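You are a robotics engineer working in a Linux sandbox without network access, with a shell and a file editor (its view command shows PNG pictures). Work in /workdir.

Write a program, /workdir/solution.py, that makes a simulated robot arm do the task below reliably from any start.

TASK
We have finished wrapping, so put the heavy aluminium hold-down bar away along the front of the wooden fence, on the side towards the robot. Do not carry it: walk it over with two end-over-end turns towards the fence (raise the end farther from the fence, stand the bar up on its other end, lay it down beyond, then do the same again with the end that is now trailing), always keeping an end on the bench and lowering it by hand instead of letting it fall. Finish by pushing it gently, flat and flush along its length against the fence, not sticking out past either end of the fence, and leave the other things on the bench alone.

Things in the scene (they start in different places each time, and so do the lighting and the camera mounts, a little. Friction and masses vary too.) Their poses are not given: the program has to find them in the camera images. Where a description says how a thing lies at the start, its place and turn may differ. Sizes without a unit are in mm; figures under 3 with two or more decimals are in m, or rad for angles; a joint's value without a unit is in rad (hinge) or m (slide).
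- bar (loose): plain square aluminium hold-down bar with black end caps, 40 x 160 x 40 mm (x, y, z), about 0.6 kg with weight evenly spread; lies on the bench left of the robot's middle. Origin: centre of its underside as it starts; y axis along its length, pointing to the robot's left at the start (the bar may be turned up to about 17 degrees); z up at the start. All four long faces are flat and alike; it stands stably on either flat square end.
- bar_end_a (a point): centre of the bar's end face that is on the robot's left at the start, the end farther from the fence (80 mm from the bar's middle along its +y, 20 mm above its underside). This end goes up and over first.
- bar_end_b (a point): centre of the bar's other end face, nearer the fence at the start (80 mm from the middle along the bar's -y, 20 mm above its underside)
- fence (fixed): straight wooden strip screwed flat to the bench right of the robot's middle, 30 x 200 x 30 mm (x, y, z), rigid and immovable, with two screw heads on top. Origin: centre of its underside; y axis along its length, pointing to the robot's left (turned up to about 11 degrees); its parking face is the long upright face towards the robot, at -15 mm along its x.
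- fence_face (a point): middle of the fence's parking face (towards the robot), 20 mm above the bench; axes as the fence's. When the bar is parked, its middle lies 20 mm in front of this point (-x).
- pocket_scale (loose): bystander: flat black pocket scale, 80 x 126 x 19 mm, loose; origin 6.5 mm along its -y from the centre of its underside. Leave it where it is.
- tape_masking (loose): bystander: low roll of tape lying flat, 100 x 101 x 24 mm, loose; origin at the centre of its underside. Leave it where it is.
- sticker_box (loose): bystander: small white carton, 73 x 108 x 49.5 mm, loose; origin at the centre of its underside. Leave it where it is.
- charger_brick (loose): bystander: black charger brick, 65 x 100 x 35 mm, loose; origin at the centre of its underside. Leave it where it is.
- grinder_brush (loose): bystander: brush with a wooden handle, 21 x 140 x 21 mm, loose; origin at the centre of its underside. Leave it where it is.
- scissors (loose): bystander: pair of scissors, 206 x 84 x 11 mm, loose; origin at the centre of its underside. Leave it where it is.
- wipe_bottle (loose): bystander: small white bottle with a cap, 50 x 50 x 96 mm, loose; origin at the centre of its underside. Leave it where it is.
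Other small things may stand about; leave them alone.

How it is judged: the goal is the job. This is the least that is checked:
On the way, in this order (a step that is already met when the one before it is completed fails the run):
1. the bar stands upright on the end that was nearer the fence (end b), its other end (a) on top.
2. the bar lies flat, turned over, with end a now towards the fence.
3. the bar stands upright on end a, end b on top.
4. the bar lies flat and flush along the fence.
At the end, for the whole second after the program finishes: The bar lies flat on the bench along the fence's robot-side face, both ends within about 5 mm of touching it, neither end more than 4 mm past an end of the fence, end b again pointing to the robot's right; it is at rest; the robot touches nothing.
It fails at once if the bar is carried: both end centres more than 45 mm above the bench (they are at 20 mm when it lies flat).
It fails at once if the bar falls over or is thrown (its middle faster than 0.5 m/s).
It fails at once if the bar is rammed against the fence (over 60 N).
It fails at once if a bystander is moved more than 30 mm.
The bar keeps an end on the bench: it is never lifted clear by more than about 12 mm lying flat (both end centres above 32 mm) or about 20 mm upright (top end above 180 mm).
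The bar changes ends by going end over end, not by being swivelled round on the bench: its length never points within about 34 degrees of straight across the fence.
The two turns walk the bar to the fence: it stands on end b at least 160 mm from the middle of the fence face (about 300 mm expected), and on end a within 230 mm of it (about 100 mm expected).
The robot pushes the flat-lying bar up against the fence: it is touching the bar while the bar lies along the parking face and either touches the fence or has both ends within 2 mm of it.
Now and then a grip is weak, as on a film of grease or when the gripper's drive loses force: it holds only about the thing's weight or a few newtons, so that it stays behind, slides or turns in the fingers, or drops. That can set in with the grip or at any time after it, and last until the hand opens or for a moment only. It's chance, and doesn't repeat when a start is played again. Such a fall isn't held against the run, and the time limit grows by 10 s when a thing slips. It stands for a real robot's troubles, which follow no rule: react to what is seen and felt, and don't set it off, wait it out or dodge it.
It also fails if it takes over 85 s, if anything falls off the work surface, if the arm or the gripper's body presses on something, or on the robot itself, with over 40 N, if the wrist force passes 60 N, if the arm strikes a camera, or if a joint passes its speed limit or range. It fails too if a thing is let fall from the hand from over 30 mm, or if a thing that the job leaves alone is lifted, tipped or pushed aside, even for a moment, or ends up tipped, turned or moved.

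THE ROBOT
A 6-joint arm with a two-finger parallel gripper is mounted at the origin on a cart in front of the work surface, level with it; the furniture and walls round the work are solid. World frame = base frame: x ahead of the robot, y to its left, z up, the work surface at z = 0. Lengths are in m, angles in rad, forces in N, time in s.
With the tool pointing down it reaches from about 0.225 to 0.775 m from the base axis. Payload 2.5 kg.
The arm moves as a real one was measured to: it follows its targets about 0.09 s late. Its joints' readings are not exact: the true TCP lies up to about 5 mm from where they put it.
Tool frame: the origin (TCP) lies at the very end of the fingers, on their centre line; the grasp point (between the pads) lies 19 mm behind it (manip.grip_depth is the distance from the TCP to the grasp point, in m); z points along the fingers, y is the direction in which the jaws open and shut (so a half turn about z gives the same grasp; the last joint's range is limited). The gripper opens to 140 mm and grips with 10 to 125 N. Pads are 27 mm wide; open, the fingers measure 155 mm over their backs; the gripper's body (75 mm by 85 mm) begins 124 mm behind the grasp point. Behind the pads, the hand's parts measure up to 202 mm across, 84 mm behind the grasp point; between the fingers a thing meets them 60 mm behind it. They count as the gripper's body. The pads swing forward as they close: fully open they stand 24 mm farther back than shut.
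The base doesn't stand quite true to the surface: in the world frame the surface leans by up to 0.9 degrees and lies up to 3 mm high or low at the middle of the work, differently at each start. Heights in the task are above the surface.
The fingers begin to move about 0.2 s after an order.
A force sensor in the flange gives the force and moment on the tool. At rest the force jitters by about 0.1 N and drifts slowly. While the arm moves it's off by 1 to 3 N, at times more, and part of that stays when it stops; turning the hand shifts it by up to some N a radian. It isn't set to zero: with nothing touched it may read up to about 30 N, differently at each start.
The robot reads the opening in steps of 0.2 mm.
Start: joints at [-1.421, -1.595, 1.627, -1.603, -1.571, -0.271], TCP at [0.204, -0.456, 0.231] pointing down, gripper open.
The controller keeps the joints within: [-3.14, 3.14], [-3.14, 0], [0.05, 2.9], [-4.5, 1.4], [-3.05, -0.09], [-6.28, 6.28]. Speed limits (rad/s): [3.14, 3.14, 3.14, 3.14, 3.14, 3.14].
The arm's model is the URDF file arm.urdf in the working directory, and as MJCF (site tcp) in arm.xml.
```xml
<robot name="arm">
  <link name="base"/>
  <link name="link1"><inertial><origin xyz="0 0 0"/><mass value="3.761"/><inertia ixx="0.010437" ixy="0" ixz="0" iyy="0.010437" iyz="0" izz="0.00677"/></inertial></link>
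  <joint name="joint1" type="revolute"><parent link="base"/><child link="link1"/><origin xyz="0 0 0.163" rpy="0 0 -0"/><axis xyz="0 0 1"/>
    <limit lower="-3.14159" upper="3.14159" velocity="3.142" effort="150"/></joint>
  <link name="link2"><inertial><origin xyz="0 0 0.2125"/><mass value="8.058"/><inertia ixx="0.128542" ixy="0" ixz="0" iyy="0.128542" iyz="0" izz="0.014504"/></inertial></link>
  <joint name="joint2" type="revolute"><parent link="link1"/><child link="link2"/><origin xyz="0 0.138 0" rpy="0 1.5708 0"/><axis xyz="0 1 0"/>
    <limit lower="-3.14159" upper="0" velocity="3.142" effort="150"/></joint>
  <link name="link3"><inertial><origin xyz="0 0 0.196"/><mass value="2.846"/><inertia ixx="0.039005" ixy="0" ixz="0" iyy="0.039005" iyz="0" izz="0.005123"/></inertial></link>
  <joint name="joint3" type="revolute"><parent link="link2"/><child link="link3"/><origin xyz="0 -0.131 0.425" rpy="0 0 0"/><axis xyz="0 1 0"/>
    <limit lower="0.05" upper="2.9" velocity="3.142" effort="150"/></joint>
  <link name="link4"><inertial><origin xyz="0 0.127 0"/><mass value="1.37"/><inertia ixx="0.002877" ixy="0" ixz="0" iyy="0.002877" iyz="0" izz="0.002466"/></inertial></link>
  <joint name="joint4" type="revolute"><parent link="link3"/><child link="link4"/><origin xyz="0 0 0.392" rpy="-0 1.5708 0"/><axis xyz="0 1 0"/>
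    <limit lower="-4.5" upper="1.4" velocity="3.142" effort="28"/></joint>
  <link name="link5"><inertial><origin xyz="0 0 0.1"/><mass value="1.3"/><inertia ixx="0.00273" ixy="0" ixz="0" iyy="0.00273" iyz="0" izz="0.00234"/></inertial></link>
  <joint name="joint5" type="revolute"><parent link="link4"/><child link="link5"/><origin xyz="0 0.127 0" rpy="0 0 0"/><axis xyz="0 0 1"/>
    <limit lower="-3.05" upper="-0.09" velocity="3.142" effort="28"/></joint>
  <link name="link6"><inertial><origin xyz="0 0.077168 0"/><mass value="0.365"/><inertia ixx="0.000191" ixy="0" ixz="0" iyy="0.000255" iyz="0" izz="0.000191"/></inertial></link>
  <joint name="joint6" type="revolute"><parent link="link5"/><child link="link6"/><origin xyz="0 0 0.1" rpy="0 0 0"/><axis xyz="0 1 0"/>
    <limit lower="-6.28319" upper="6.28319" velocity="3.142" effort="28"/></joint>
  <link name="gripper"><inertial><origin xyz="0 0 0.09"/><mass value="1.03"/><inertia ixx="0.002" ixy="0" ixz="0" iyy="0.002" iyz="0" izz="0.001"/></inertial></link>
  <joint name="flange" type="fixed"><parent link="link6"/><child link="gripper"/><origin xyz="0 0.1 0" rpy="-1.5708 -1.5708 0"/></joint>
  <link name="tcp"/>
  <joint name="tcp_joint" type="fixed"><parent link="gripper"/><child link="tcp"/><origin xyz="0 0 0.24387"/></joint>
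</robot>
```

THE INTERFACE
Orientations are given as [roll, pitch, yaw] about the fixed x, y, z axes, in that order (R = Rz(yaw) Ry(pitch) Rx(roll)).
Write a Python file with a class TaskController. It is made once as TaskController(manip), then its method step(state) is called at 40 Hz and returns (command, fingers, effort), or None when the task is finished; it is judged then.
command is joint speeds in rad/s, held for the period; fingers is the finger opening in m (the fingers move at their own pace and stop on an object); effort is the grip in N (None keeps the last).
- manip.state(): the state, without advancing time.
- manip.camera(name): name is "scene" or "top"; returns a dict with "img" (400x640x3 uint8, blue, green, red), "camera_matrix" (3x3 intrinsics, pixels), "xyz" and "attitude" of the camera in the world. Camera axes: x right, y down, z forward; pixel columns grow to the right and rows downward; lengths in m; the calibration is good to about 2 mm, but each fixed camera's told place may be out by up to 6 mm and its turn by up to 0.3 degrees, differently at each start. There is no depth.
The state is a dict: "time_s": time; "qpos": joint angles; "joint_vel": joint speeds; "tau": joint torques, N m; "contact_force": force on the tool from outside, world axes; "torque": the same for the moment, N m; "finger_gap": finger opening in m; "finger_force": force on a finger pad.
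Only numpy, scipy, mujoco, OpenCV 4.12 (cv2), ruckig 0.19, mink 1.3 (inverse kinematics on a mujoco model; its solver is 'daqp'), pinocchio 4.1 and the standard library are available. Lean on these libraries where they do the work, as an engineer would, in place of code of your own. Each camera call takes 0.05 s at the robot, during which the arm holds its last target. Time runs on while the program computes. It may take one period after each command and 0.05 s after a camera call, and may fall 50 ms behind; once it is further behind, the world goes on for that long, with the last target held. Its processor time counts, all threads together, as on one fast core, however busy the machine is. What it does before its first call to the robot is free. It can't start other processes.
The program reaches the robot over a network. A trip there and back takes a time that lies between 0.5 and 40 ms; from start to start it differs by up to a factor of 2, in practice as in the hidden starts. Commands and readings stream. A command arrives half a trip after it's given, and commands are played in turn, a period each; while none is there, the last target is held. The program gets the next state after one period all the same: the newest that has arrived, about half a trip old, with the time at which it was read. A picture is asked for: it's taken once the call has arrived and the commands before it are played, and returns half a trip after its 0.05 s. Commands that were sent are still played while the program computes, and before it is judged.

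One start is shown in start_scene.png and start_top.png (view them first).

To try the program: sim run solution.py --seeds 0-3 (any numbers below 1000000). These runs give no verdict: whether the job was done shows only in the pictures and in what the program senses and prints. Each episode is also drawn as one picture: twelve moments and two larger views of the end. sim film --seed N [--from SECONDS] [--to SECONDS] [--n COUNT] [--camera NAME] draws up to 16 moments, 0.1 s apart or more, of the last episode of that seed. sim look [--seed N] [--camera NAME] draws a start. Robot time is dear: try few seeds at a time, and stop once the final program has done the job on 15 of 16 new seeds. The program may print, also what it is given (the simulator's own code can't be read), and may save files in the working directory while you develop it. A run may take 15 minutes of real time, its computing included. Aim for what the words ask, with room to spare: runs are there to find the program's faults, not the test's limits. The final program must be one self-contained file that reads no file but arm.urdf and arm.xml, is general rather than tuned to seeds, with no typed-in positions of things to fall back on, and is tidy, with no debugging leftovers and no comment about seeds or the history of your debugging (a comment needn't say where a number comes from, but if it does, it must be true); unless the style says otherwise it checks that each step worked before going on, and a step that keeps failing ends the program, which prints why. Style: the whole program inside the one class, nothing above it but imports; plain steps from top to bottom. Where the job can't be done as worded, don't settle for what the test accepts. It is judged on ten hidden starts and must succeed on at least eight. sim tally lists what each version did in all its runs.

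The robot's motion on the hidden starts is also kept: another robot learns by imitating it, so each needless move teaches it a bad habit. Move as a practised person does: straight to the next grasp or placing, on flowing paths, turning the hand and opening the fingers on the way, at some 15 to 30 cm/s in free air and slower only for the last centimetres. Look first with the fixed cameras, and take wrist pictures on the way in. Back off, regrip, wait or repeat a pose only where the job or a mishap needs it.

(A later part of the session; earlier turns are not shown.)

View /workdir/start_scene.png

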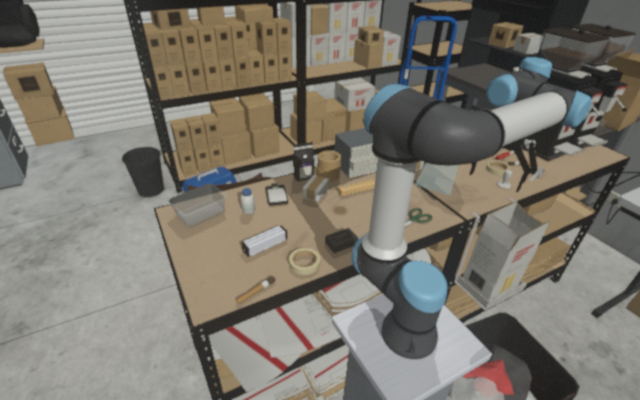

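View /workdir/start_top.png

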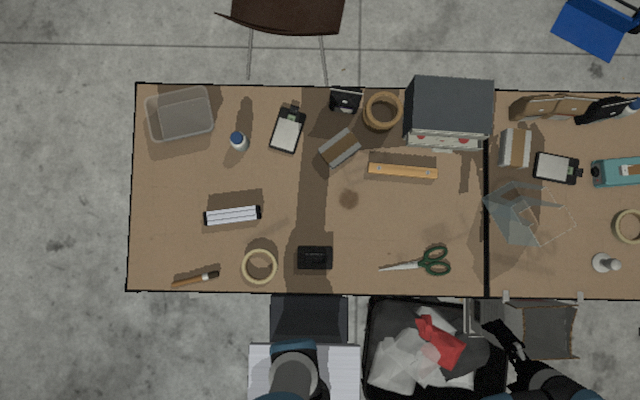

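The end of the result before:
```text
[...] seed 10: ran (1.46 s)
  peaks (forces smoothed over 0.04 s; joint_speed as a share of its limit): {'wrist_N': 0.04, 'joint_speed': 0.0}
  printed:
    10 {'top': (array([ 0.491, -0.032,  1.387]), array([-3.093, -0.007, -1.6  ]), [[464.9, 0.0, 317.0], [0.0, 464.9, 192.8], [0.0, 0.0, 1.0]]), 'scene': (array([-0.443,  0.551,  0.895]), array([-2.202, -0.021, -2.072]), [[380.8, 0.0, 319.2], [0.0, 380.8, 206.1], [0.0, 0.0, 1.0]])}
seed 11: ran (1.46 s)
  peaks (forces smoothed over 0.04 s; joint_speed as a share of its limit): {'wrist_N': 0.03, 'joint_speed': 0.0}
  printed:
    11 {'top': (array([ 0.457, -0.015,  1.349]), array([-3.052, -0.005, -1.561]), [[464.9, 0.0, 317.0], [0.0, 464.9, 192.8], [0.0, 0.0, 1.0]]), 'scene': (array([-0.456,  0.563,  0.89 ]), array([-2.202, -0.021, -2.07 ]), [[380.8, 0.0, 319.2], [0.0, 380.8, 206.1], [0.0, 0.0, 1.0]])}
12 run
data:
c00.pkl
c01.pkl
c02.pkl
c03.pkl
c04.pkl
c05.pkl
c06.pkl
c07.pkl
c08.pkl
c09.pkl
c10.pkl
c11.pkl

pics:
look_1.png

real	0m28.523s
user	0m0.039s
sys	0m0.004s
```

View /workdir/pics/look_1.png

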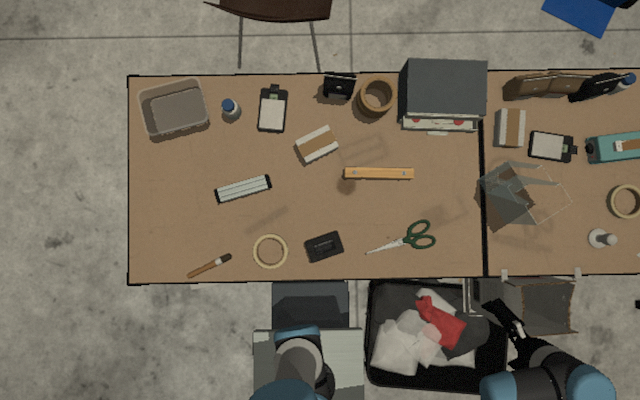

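```bash
cd /workdir; cat > rect.py <<'E'
import numpy as np, pickle, cv2
from scipy.spatial.transform import Rotation as Ro
def proj(c,P):
    R=Ro.from_euler('xyz',c['attitude']).as_matrix()
    p=(np.asarray(P)-c['xyz'])@R
    return (p@c['camera_matrix'].T)[...,:2]/p[...,2:]
def rect(c,z,x0=.8,x1=.22,y0=.5,y1=-.45,res=.0015):
    X,Y=np.meshgrid(np.arange(x0,x1,-res),np.arange(y0,y1,-res),indexing='ij')
    uv=proj(c,np.stack([X,Y,X*0+z],-1)).astype(np.float32)
    return cv2.remap(c['img'],uv[...,0],uv[...,1],cv2.INTER_CUBIC)
if __name__=='__main__':
    ims=[]
    for k in range(12):
        d=pickle.load(open(f'data/c{k:02d}.pkl','rb'))
        im=rect(d['top'],.03)
        for x in np.arange(.3,.8,.1):
            for y in np.arange(-.4,.5,.1):
                cv2.circle(im,(int((.5-y)/.0015),int((.8-x)/.0015)),1,(0,0,255) if abs(y)<.01 or abs(x-.5)<.01 else (0,255,0),-1)
        ims.append(im)
    cv2.imwrite('pics/r.png',np.vstack([np.hstack(ims[i:i+3]) for i in range(0,12,3)]))
    ims=[]
    for k in (0,2,5,8):
        d=pickle.load(open(f'data/c{k:02d}.pkl','rb'))
        ims.append(np.hstack([cv2.resize(d['top']['img'][140:240,190:450],None,fx=4,fy=4,interpolation=cv2.INTER_NEAREST),cv2.resize(d['scene']['img'][170:270,220:420],None,fx=4,fy=4,interpolation=cv2.INTER_NEAREST)]))
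    cv2.imwrite('pics/z.png',np.vstack(ims))
E
python rect.py
```

View /workdir/pics/r.png

View /workdir/pics/z.png

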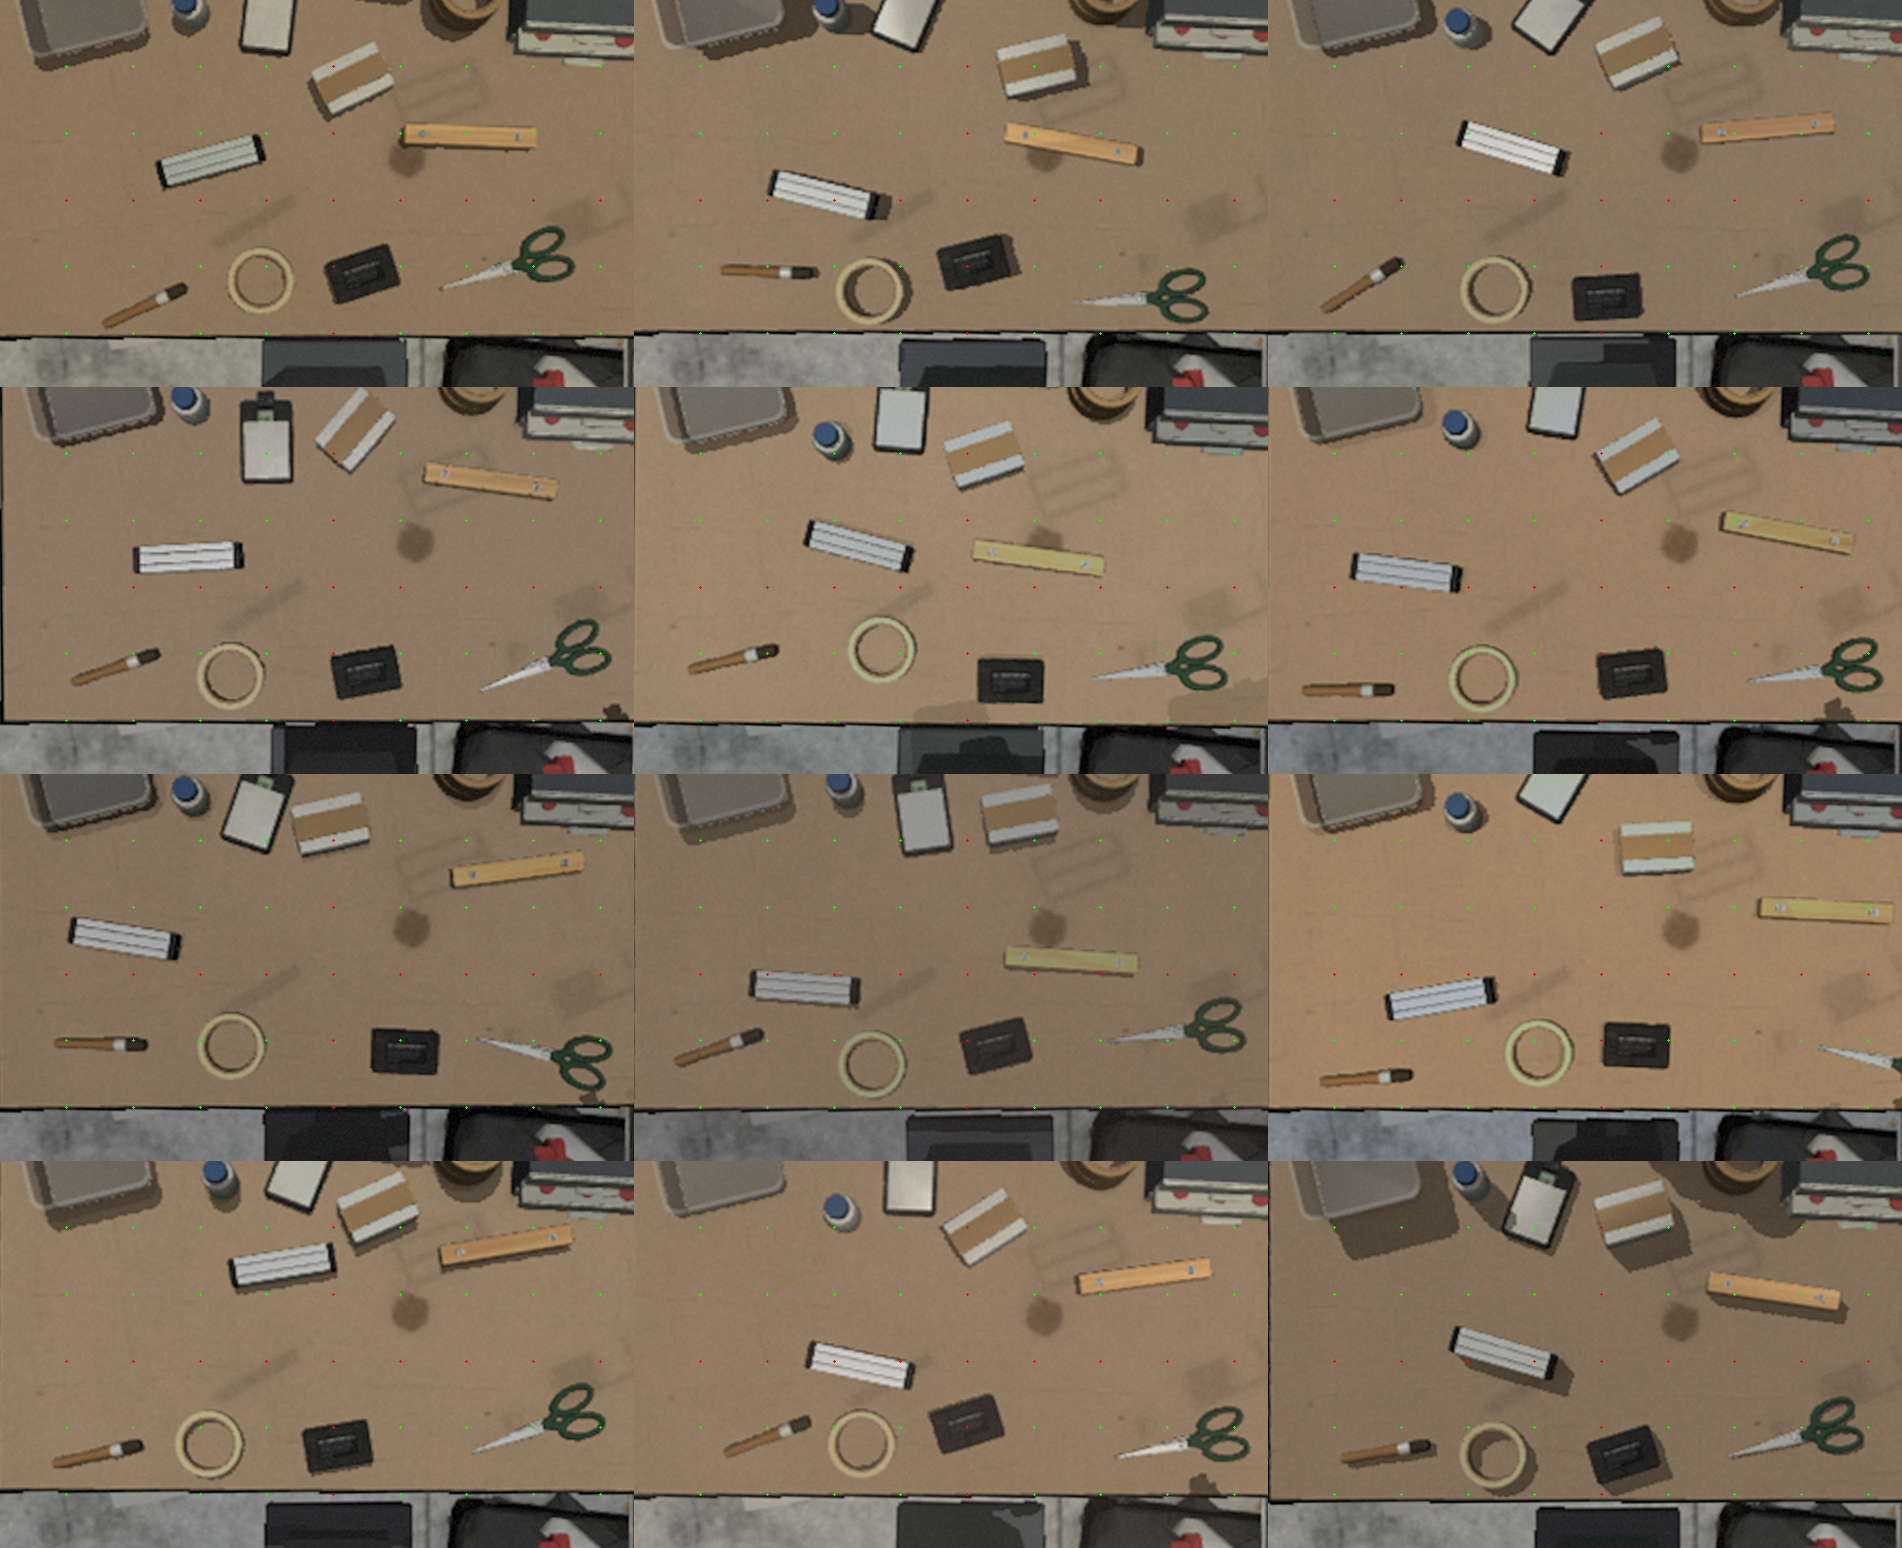

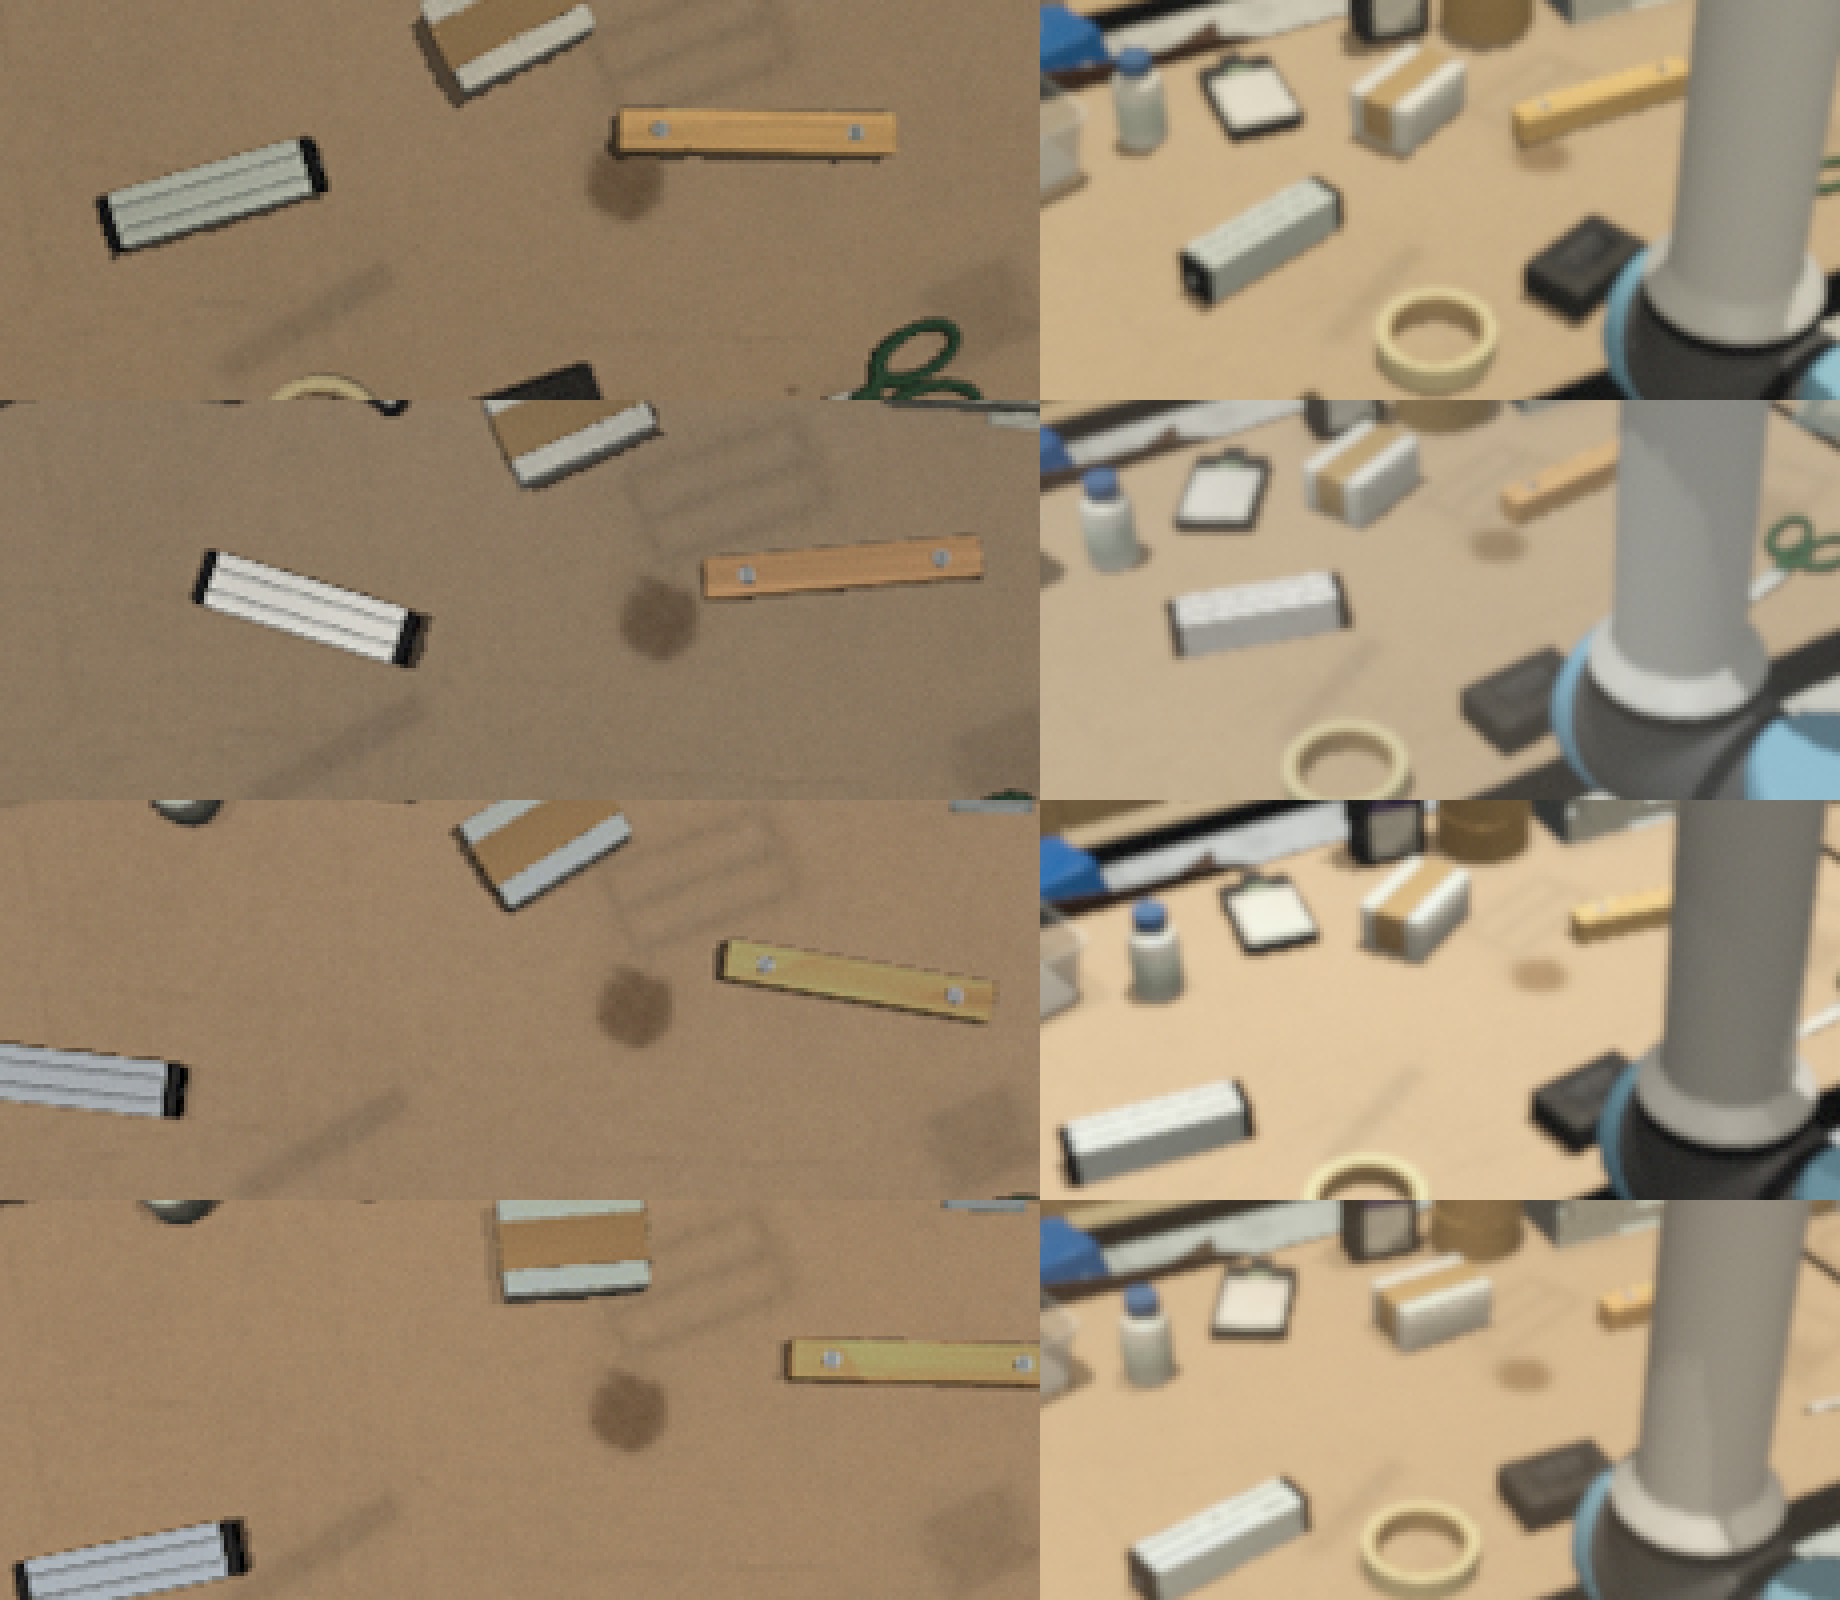

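```bash
cd /workdir; cat > feat.py <<'E'
from rect import *
ims=[]
for k in (1,2,4,7,9,11):
    d=pickle.load(open(f'data/c{k:02d}.pkl','rb'))
    im=rect(d['top'],.0,x0=.85,y0=.55,y1=-.6,res=.002).astype(np.float32)+4
    b=np.median(im[60:280,50:500].reshape(-1,3),0)
    L=np.log(im/b)
    c=L[...,0]-(L[...,1]+L[...,2])/2; g=L[...,1]-L[...,2]; v=L.mean(-1)
    f=lambda a,s: cv2.cvtColor(np.clip(128+a*s,0,255).astype(np.uint8),cv2.COLOR_GRAY2BGR)
    ims.append(np.hstack([np.clip(im,0,255).astype(np.uint8),f(c,300),f(v,120)]))
    print(b)
cv2.imwrite('pics/r.png',np.vstack(ims))
ims=[]
for k in (0,4,8):
    d=pickle.load(open(f'data/c{k:02d}.pkl','rb'))
    ims.append(np.hstack([cv2.resize(d['top']['img'][60:300,400:640],None,fx=2.5,fy=2.5,interpolation=cv2.INTER_CUBIC),cv2.resize(d['scene']['img'][100:250,330:600],None,fx=4,fy=4,interpolation=cv2.INTER_CUBIC)]))
cv2.imwrite('pics/z.png',np.vstack(ims))
E
python feat.py
```

View /workdir/pics/r.png

View /workdir/pics/z.png

```text
[101. 125. 147.]
[ 99. 122. 141.]
[110. 137. 159.]
[ 96. 116. 136.]
[103. 129. 150.]
[ 94. 115. 135.]
```

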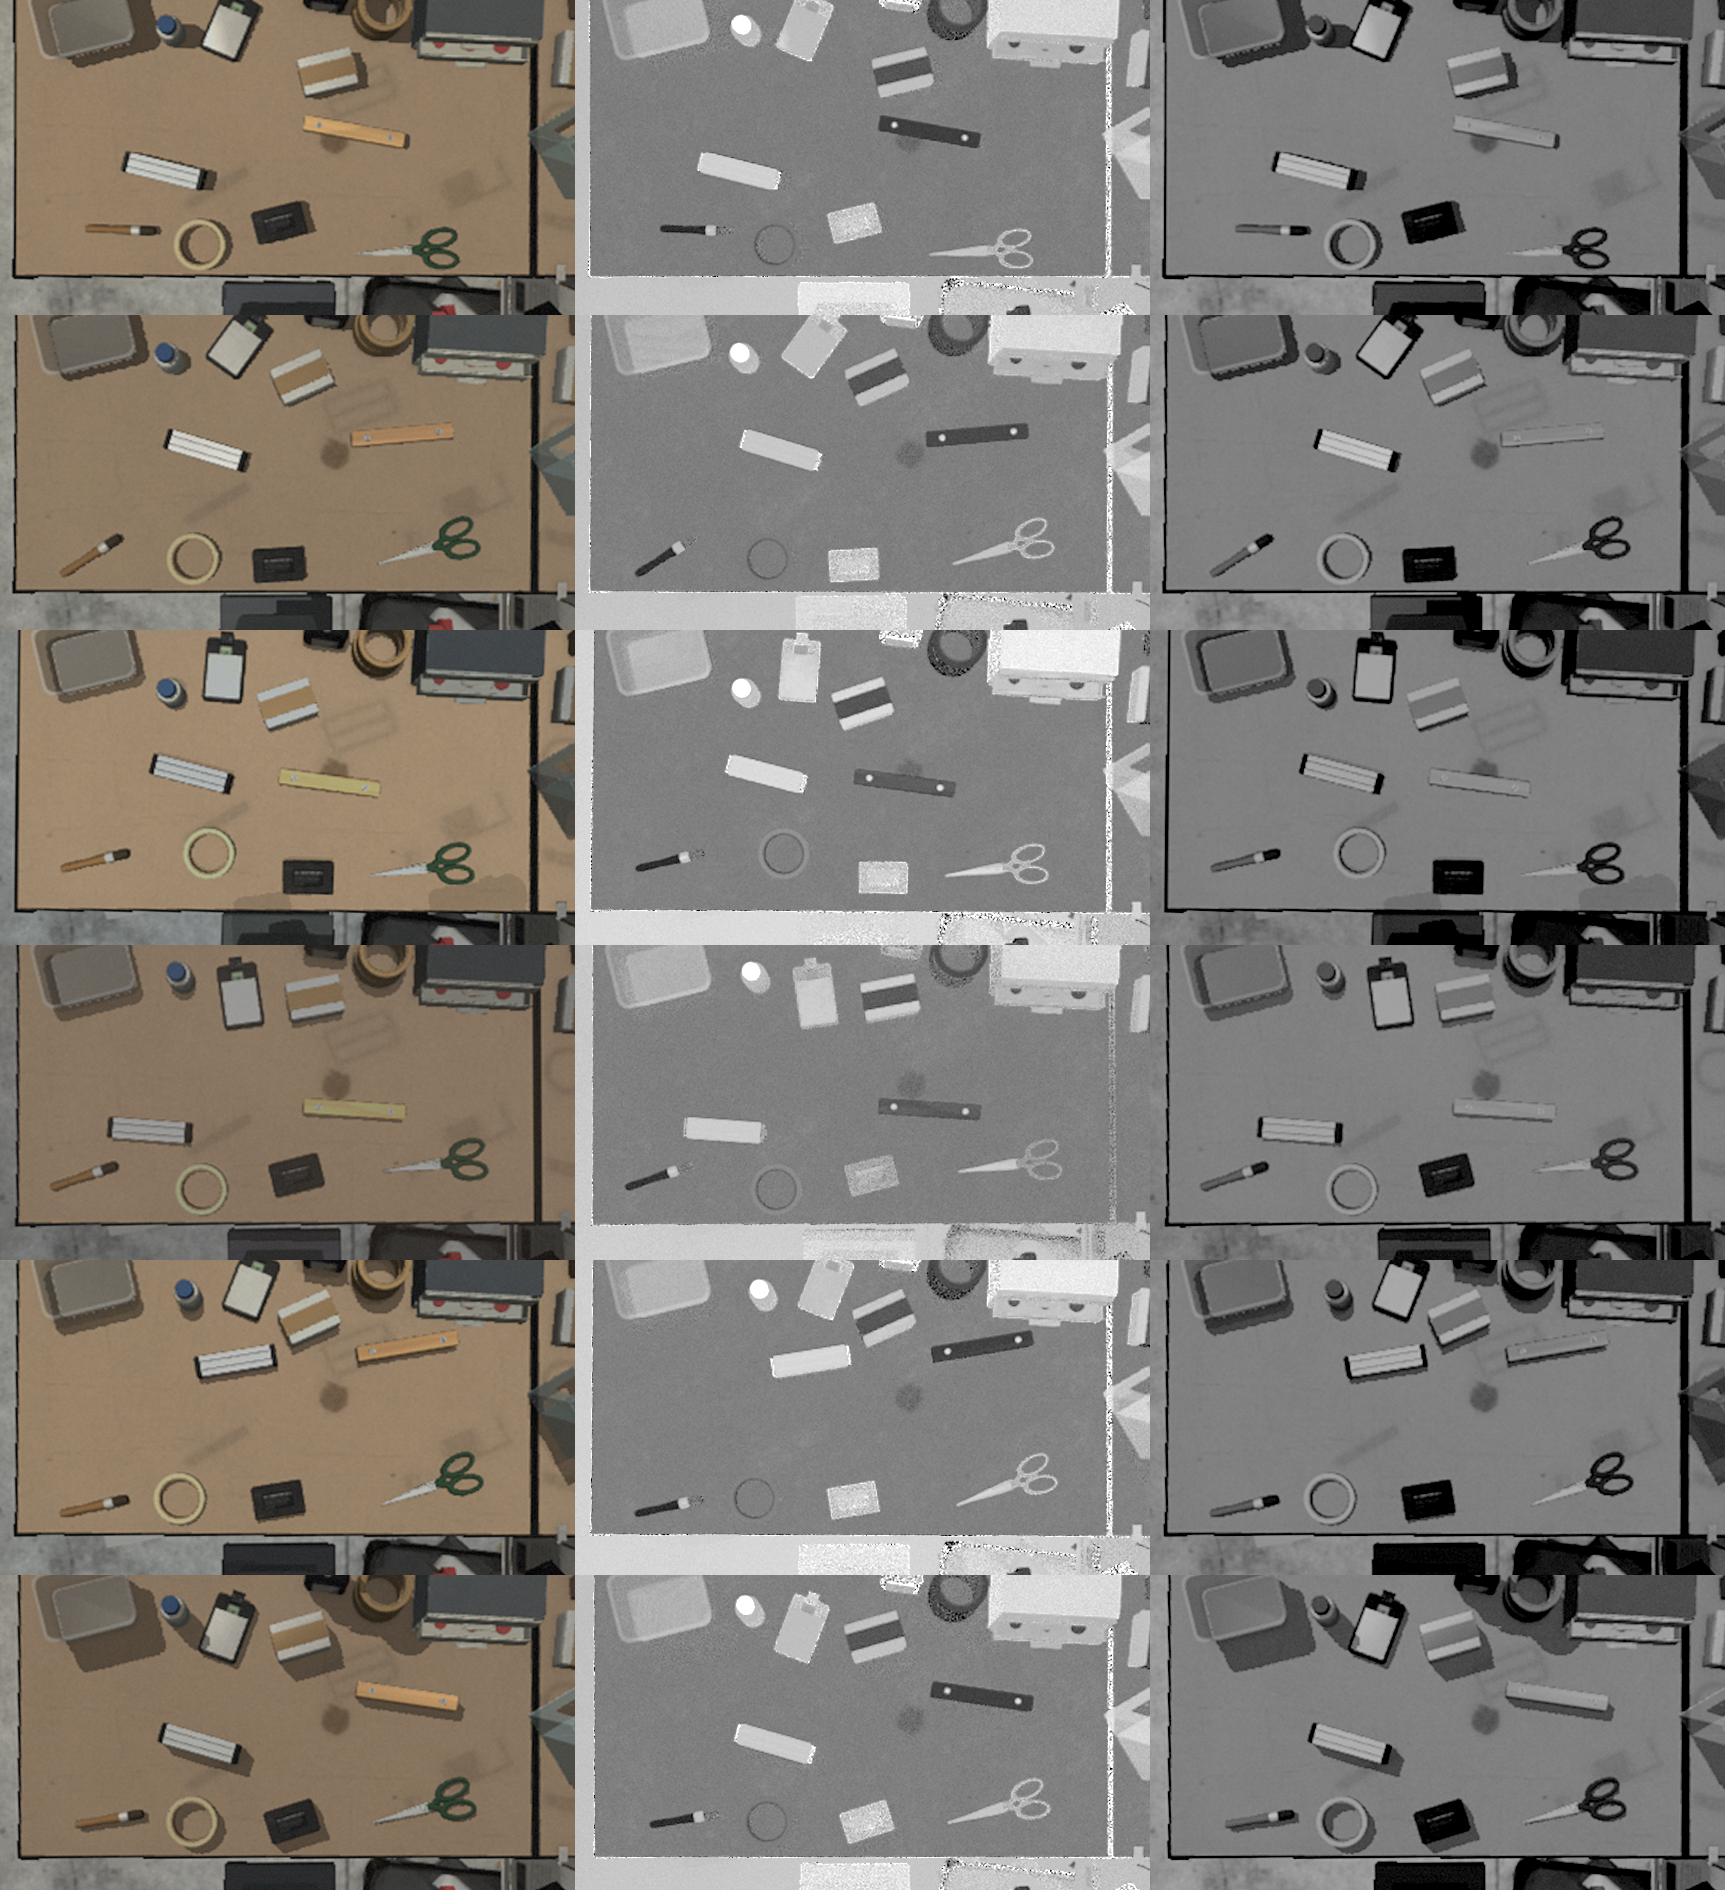

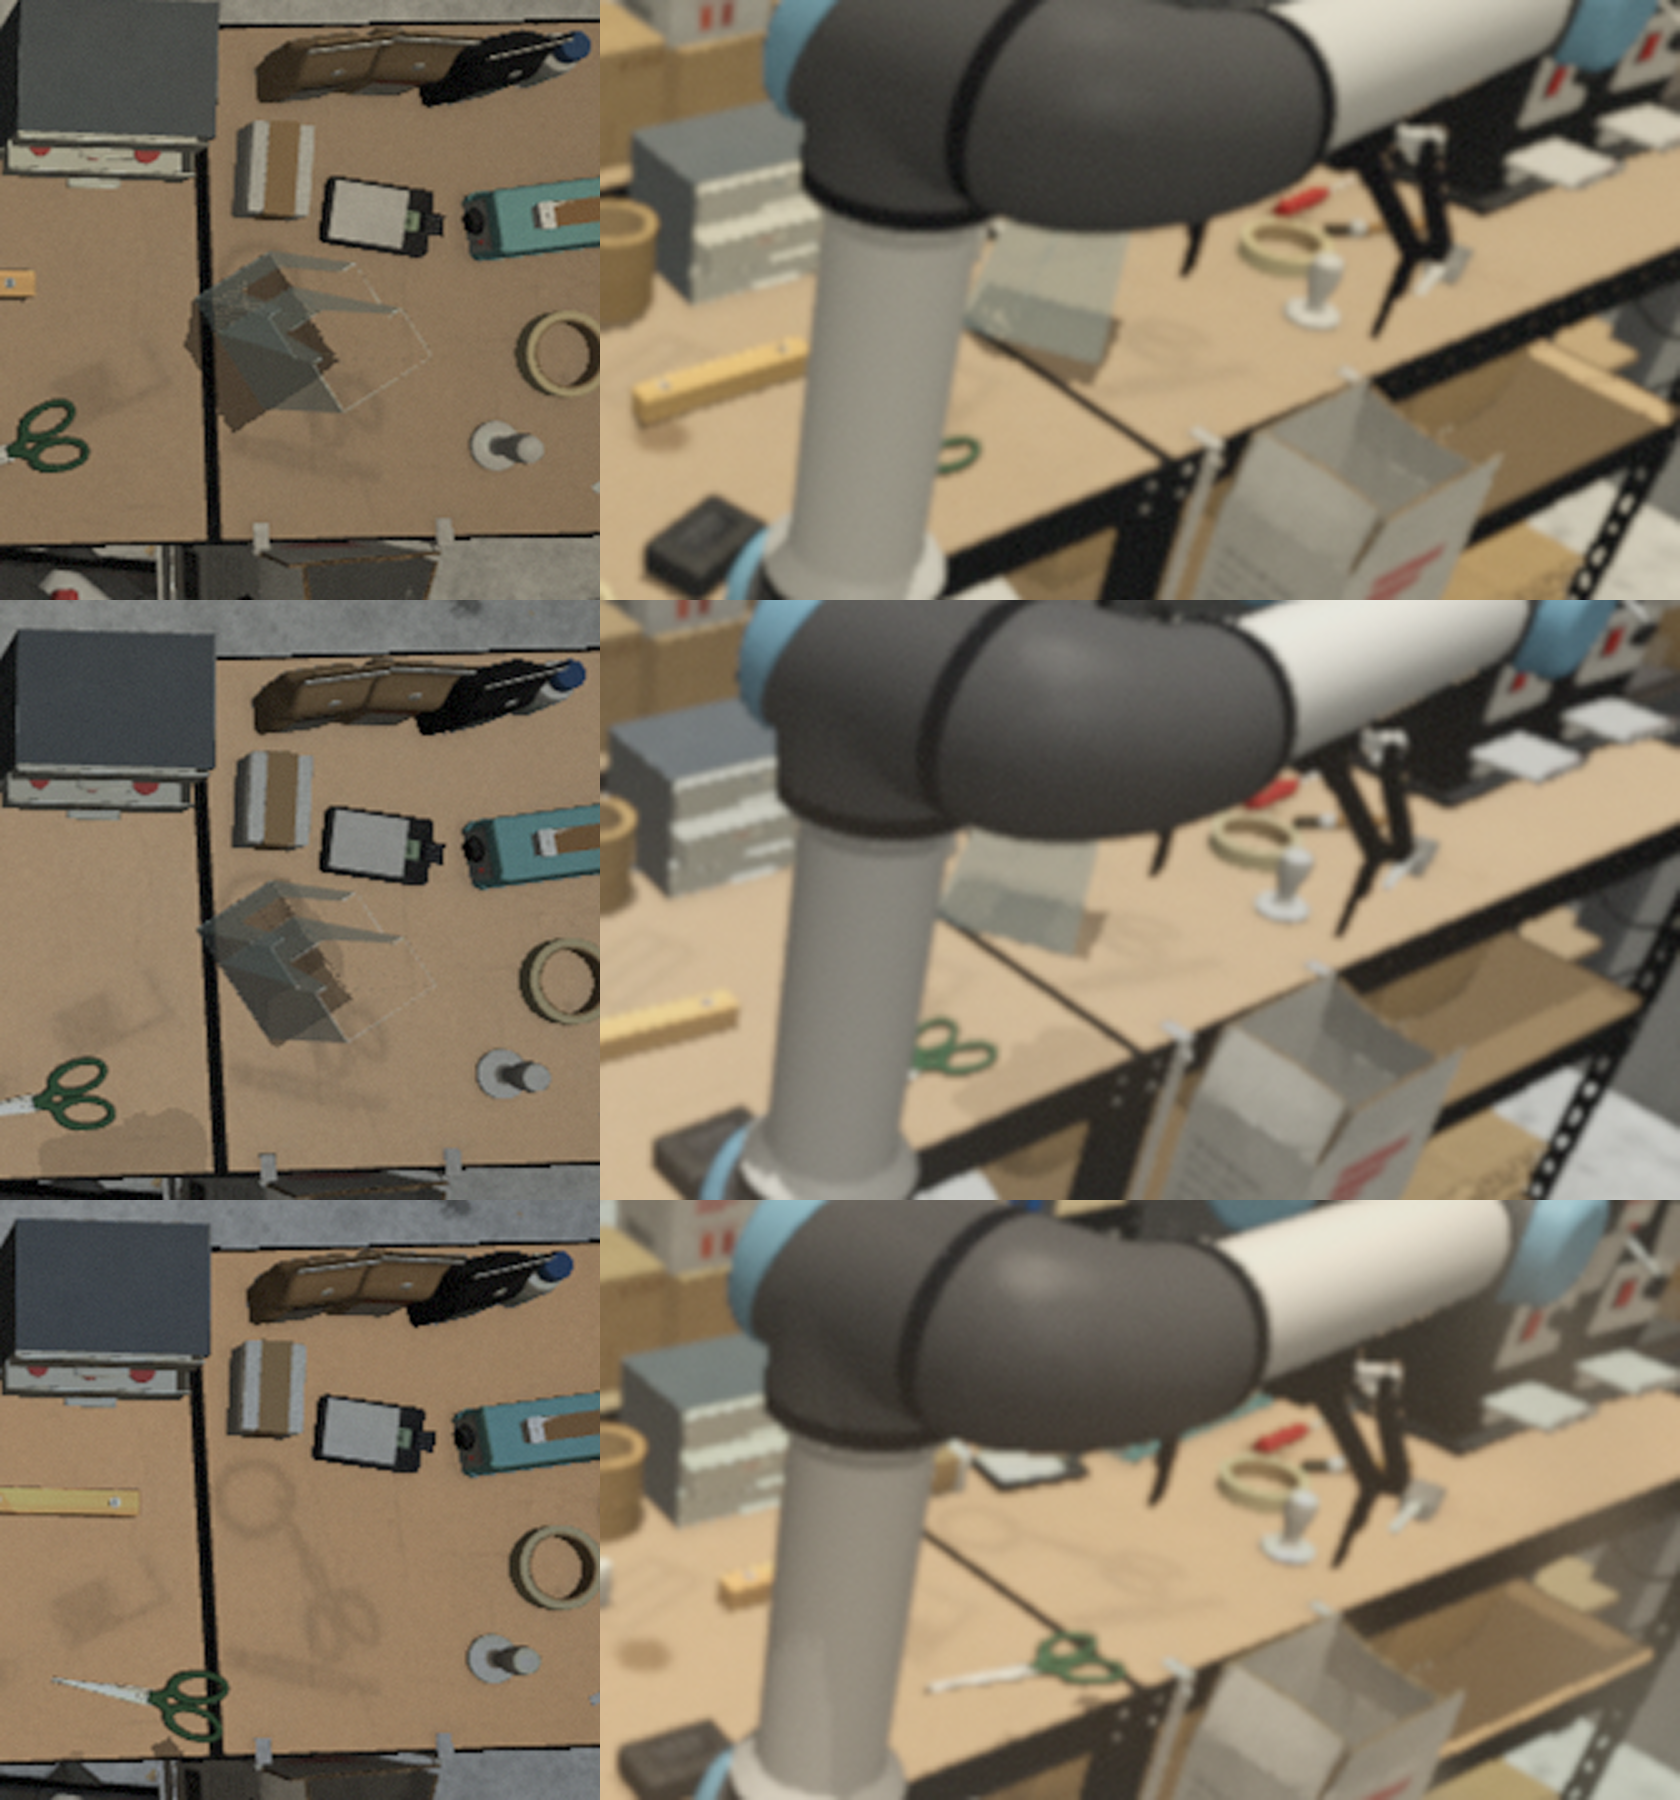

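```bash
cd /workdir; cat > kin.py <<'E'
import numpy as np, mujoco, mink, time
m=mujoco.MjModel.from_xml_path('arm.xml'); cfg=mink.Configuration(m)
q0=np.array([-1.421304,-1.5945,1.6272,-1.6035,-1.5708,-0.271296]); cfg.update(q0)
print(cfg.data.site('tcp').xmat.reshape(3,3).round(2))
task=mink.FrameTask('tcp','site',1,1,lm_damping=1e-6)
def ik(p,psi,al,sg=1):
    h=np.array([np.cos(psi),np.sin(psi),0]); z=-(np.cos(al)*np.array([0,0,1])+np.sin(al)*h); y=sg*np.cross([0,0,1],h)
    R=np.column_stack([np.cross(y,z),y,z])
    task.set_target(mink.SE3.from_rotation_and_translation(mink.SO3.from_matrix(R),np.array(p)+.0188*z))
    for i in range(30):
        v=mink.solve_ik(cfg,[task],1,'daqp',1e-6); cfg.integrate_inplace(v*min(1,.3/abs(v).max()),1)
    return cfg.q.copy(), np.linalg.norm(task.compute_error(cfg))
t=time.time();n=0
for p,al in [((.45,.4,.03),-35),((.66,.4,.03),-35),((.45,.2,.135),55),((.45,.2,.135),-65),((.66,.2,.135),-65),((.45,0,.135),55),((.45,0,.135),-65),((.45,-.05,.135),-65),((.45,-.25,.135),-65),((.62,-.25,.135),-65),((.45,-.25,.135),55),((.62,-.25,.135),55),((.62,-.4,.03),25)]:
  for dp in (-25,25):
    cfg.update(np.array([0,-1.3,1.6,-1.8,-1.57,0])); q,e=ik(p,np.radians(-90+dp),np.radians(al)); n+=30
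    print(p,al,dp,q.round(2),round(e,4),[cfg.data.body(b).xpos.round(2).tolist() for b in ('link4','link5','link6')])
print((time.time()-t)/n)
E
python kin.py
```

```text
[[ 0.41 -0.91 -0.  ]
 [-0.91 -0.41  0.  ]
 [-0.    0.   -1.  ]]
(0.45, 0.4, 0.03) -35 -25 [ 0.65 -0.77  1.06 -1.3  -1.84 -0.41] 0.0 [[0.54, 0.42, 0.35], [0.46, 0.52, 0.35], [0.53, 0.57, 0.3]]
(0.45, 0.4, 0.03) -35 25 [ 0.79 -1.    1.53 -1.86 -2.14 -1.14] 0.0 [[0.39, 0.41, 0.32], [0.3, 0.5, 0.32], [0.37, 0.57, 0.3]]
(0.66, 0.4, 0.03) -35 -25 [ 0.51 -0.24  0.05 -0.88 -1.92 -0.54] 0.0365 [[0.69, 0.39, 0.34], [0.63, 0.5, 0.34], [0.71, 0.55, 0.29]]
(0.66, 0.4, 0.03) -35 25 [ 0.61 -0.68  1.   -1.77 -2.17 -1.36] 0.0 [[0.57, 0.41, 0.31], [0.5, 0.51, 0.31], [0.58, 0.57, 0.3]]
(0.45, 0.2, 0.135) 55 -25 [-0.53 -1.79  2.46 -2.11 -0.62 -1.73] 0.0 [[0.19, -0.1, 0.33], [0.25, 0.01, 0.33], [0.34, -0.04, 0.32]]
(0.45, 0.2, 0.135) 55 25 [-0.31 -1.27  1.74 -1.27 -0.93 -2.59] 0.0 [[0.46, -0.14, 0.39], [0.49, -0.02, 0.39], [0.56, -0.04, 0.32]]
(0.45, 0.2, 0.135) -65 -25 [ 0.5  -0.79  1.06 -0.8  -2.14 -0.3 ] 0.0 [[0.59, 0.33, 0.36], [0.53, 0.44, 0.36], [0.57, 0.47, 0.27]]
(0.45, 0.2, 0.135) -65 25 [ 0.72 -1.2   1.84 -1.67 -2.62 -0.96] 0.0 [[0.35, 0.32, 0.32], [0.26, 0.41, 0.32], [0.33, 0.47, 0.27]]
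(0.66, 0.2, 0.135) -65 -25 [ 0.38 -0.25  0.05 -0.38 -2.25 -0.39] 0.0517 [[0.74, 0.3, 0.35], [0.69, 0.42, 0.35], [0.74, 0.44, 0.26]]
(0.66, 0.2, 0.135) -65 25 [ 0.53 -0.9   1.45 -1.93 -2.7  -1.36] 0.0 [[0.51, 0.31, 0.29], [0.45, 0.42, 0.29], [0.54, 0.47, 0.27]]
(0.45, 0, 0.135) 55 -25 [-0.95 -1.62  2.18 -1.52 -0.78 -2.35] 0.0 [[0.19, -0.25, 0.38], [0.29, -0.17, 0.38], [0.34, -0.24, 0.32]]
(0.45, 0, 0.135) 55 25 [-0.63 -1.15  1.55 -1.07 -1.16 -2.83] 0.0 [[0.44, -0.31, 0.4], [0.51, -0.2, 0.4], [0.56, -0.24, 0.32]]
(0.45, 0, 0.135) -65 -25 [ 0.22 -1.05  1.53 -1.13 -2.37 -0.5 ] 0.0 [[0.54, 0.13, 0.35], [0.52, 0.25, 0.35], [0.57, 0.27, 0.27]]
(0.45, 0, 0.135) -65 25 [ 0.36 -1.38  2.35 -2.7  -2.7  -1.74] 0.0 [[0.28, 0.11, 0.26], [0.23, 0.23, 0.26], [0.33, 0.27, 0.27]]
(0.45, -0.05, 0.135) -65 -25 [ 0.14 -1.1   1.61 -1.22 -2.43 -0.58] 0.0 [[0.53, 0.08, 0.35], [0.51, 0.21, 0.35], [0.57, 0.22, 0.27]]
(0.45, -0.05, 0.135) -65 25 [ 0.24 -1.36  2.44 -3.05 -2.67 -2.01] 0.0 [[0.27, 0.07, 0.23], [0.24, 0.2, 0.23], [0.33, 0.22, 0.27]]
(0.45, -0.25, 0.135) -65 -25 [-0.21 -1.19  1.85 -1.78 -2.65 -1.06] 0.0 [[0.46, -0.09, 0.32], [0.49, 0.04, 0.32], [0.57, 0.02, 0.27]]
(0.45, -0.25, 0.135) -65 25 [-0.37 -1.24  2.54 -3.86 -2.25 -2.76] 0.0 [[0.23, -0.08, 0.19], [0.27, 0.04, 0.19], [0.33, 0.02, 0.27]]
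(0.62, -0.25, 0.135) -65 -25 [-0.16 -0.83  1.24 -1.44 -2.63 -0.98] 0.0 [[0.64, -0.09, 0.32], [0.66, 0.03, 0.32], [0.74, 0.02, 0.27]]
(0.62, -0.25, 0.135) -65 25 [-0.24 -1.04  2.07 -3.53 -2.36 -2.66] 0.0 [[0.41, -0.09, 0.19], [0.44, 0.03, 0.19], [0.5, 0.02, 0.27]]
(0.45, -0.25, 0.135) 55 -25 [-1.2  -1.2   1.64 -1.23 -0.93 -2.6 ] 0.0 [[0.19, -0.47, 0.39], [0.31, -0.42, 0.39], [0.34, -0.49, 0.32]]
(0.45, -0.25, 0.135) 55 25 [-0.9  -0.82  1.   -0.8  -1.38 -3.  ] 0.0 [[0.43, -0.52, 0.4], [0.53, -0.45, 0.4], [0.56, -0.49, 0.32]]
(0.62, -0.25, 0.135) 55 -25 [-0.96 -0.96  1.31 -1.29 -0.78 -2.36] 0.0 [[0.36, -0.5, 0.38], [0.46, -0.42, 0.38], [0.51, -0.49, 0.32]]
(0.62, -0.25, 0.135) 55 25 [-0.75 -0.31  0.05 -0.39 -1.25 -2.91] 0.0278 [[0.58, -0.53, 0.39], [0.66, -0.43, 0.39], [0.71, -0.48, 0.32]]
(0.62, -0.4, 0.03) 25 -25 [-0.93 -0.82  1.16 -1.69 -1.19 -2.1 ] 0.0 [[0.4, -0.52, 0.35], [0.5, -0.45, 0.35], [0.56, -0.52, 0.32]]
(0.62, -0.4, 0.03) 25 25 [-0.82 -0.54  0.59 -1.2  -1.44 -2.85] 0.0 [[0.52, -0.55, 0.37], [0.62, -0.46, 0.37], [0.68, -0.52, 0.32]]
0.0003161898026099572
/workdir/kin.py:11: RuntimeWarning: divide by zero encountered in scalar divide
  v=mink.solve_ik(cfg,[task],1,'daqp',1e-6); cfg.integrate_inplace(v*min(1,.3/abs(v).max()),1)
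```

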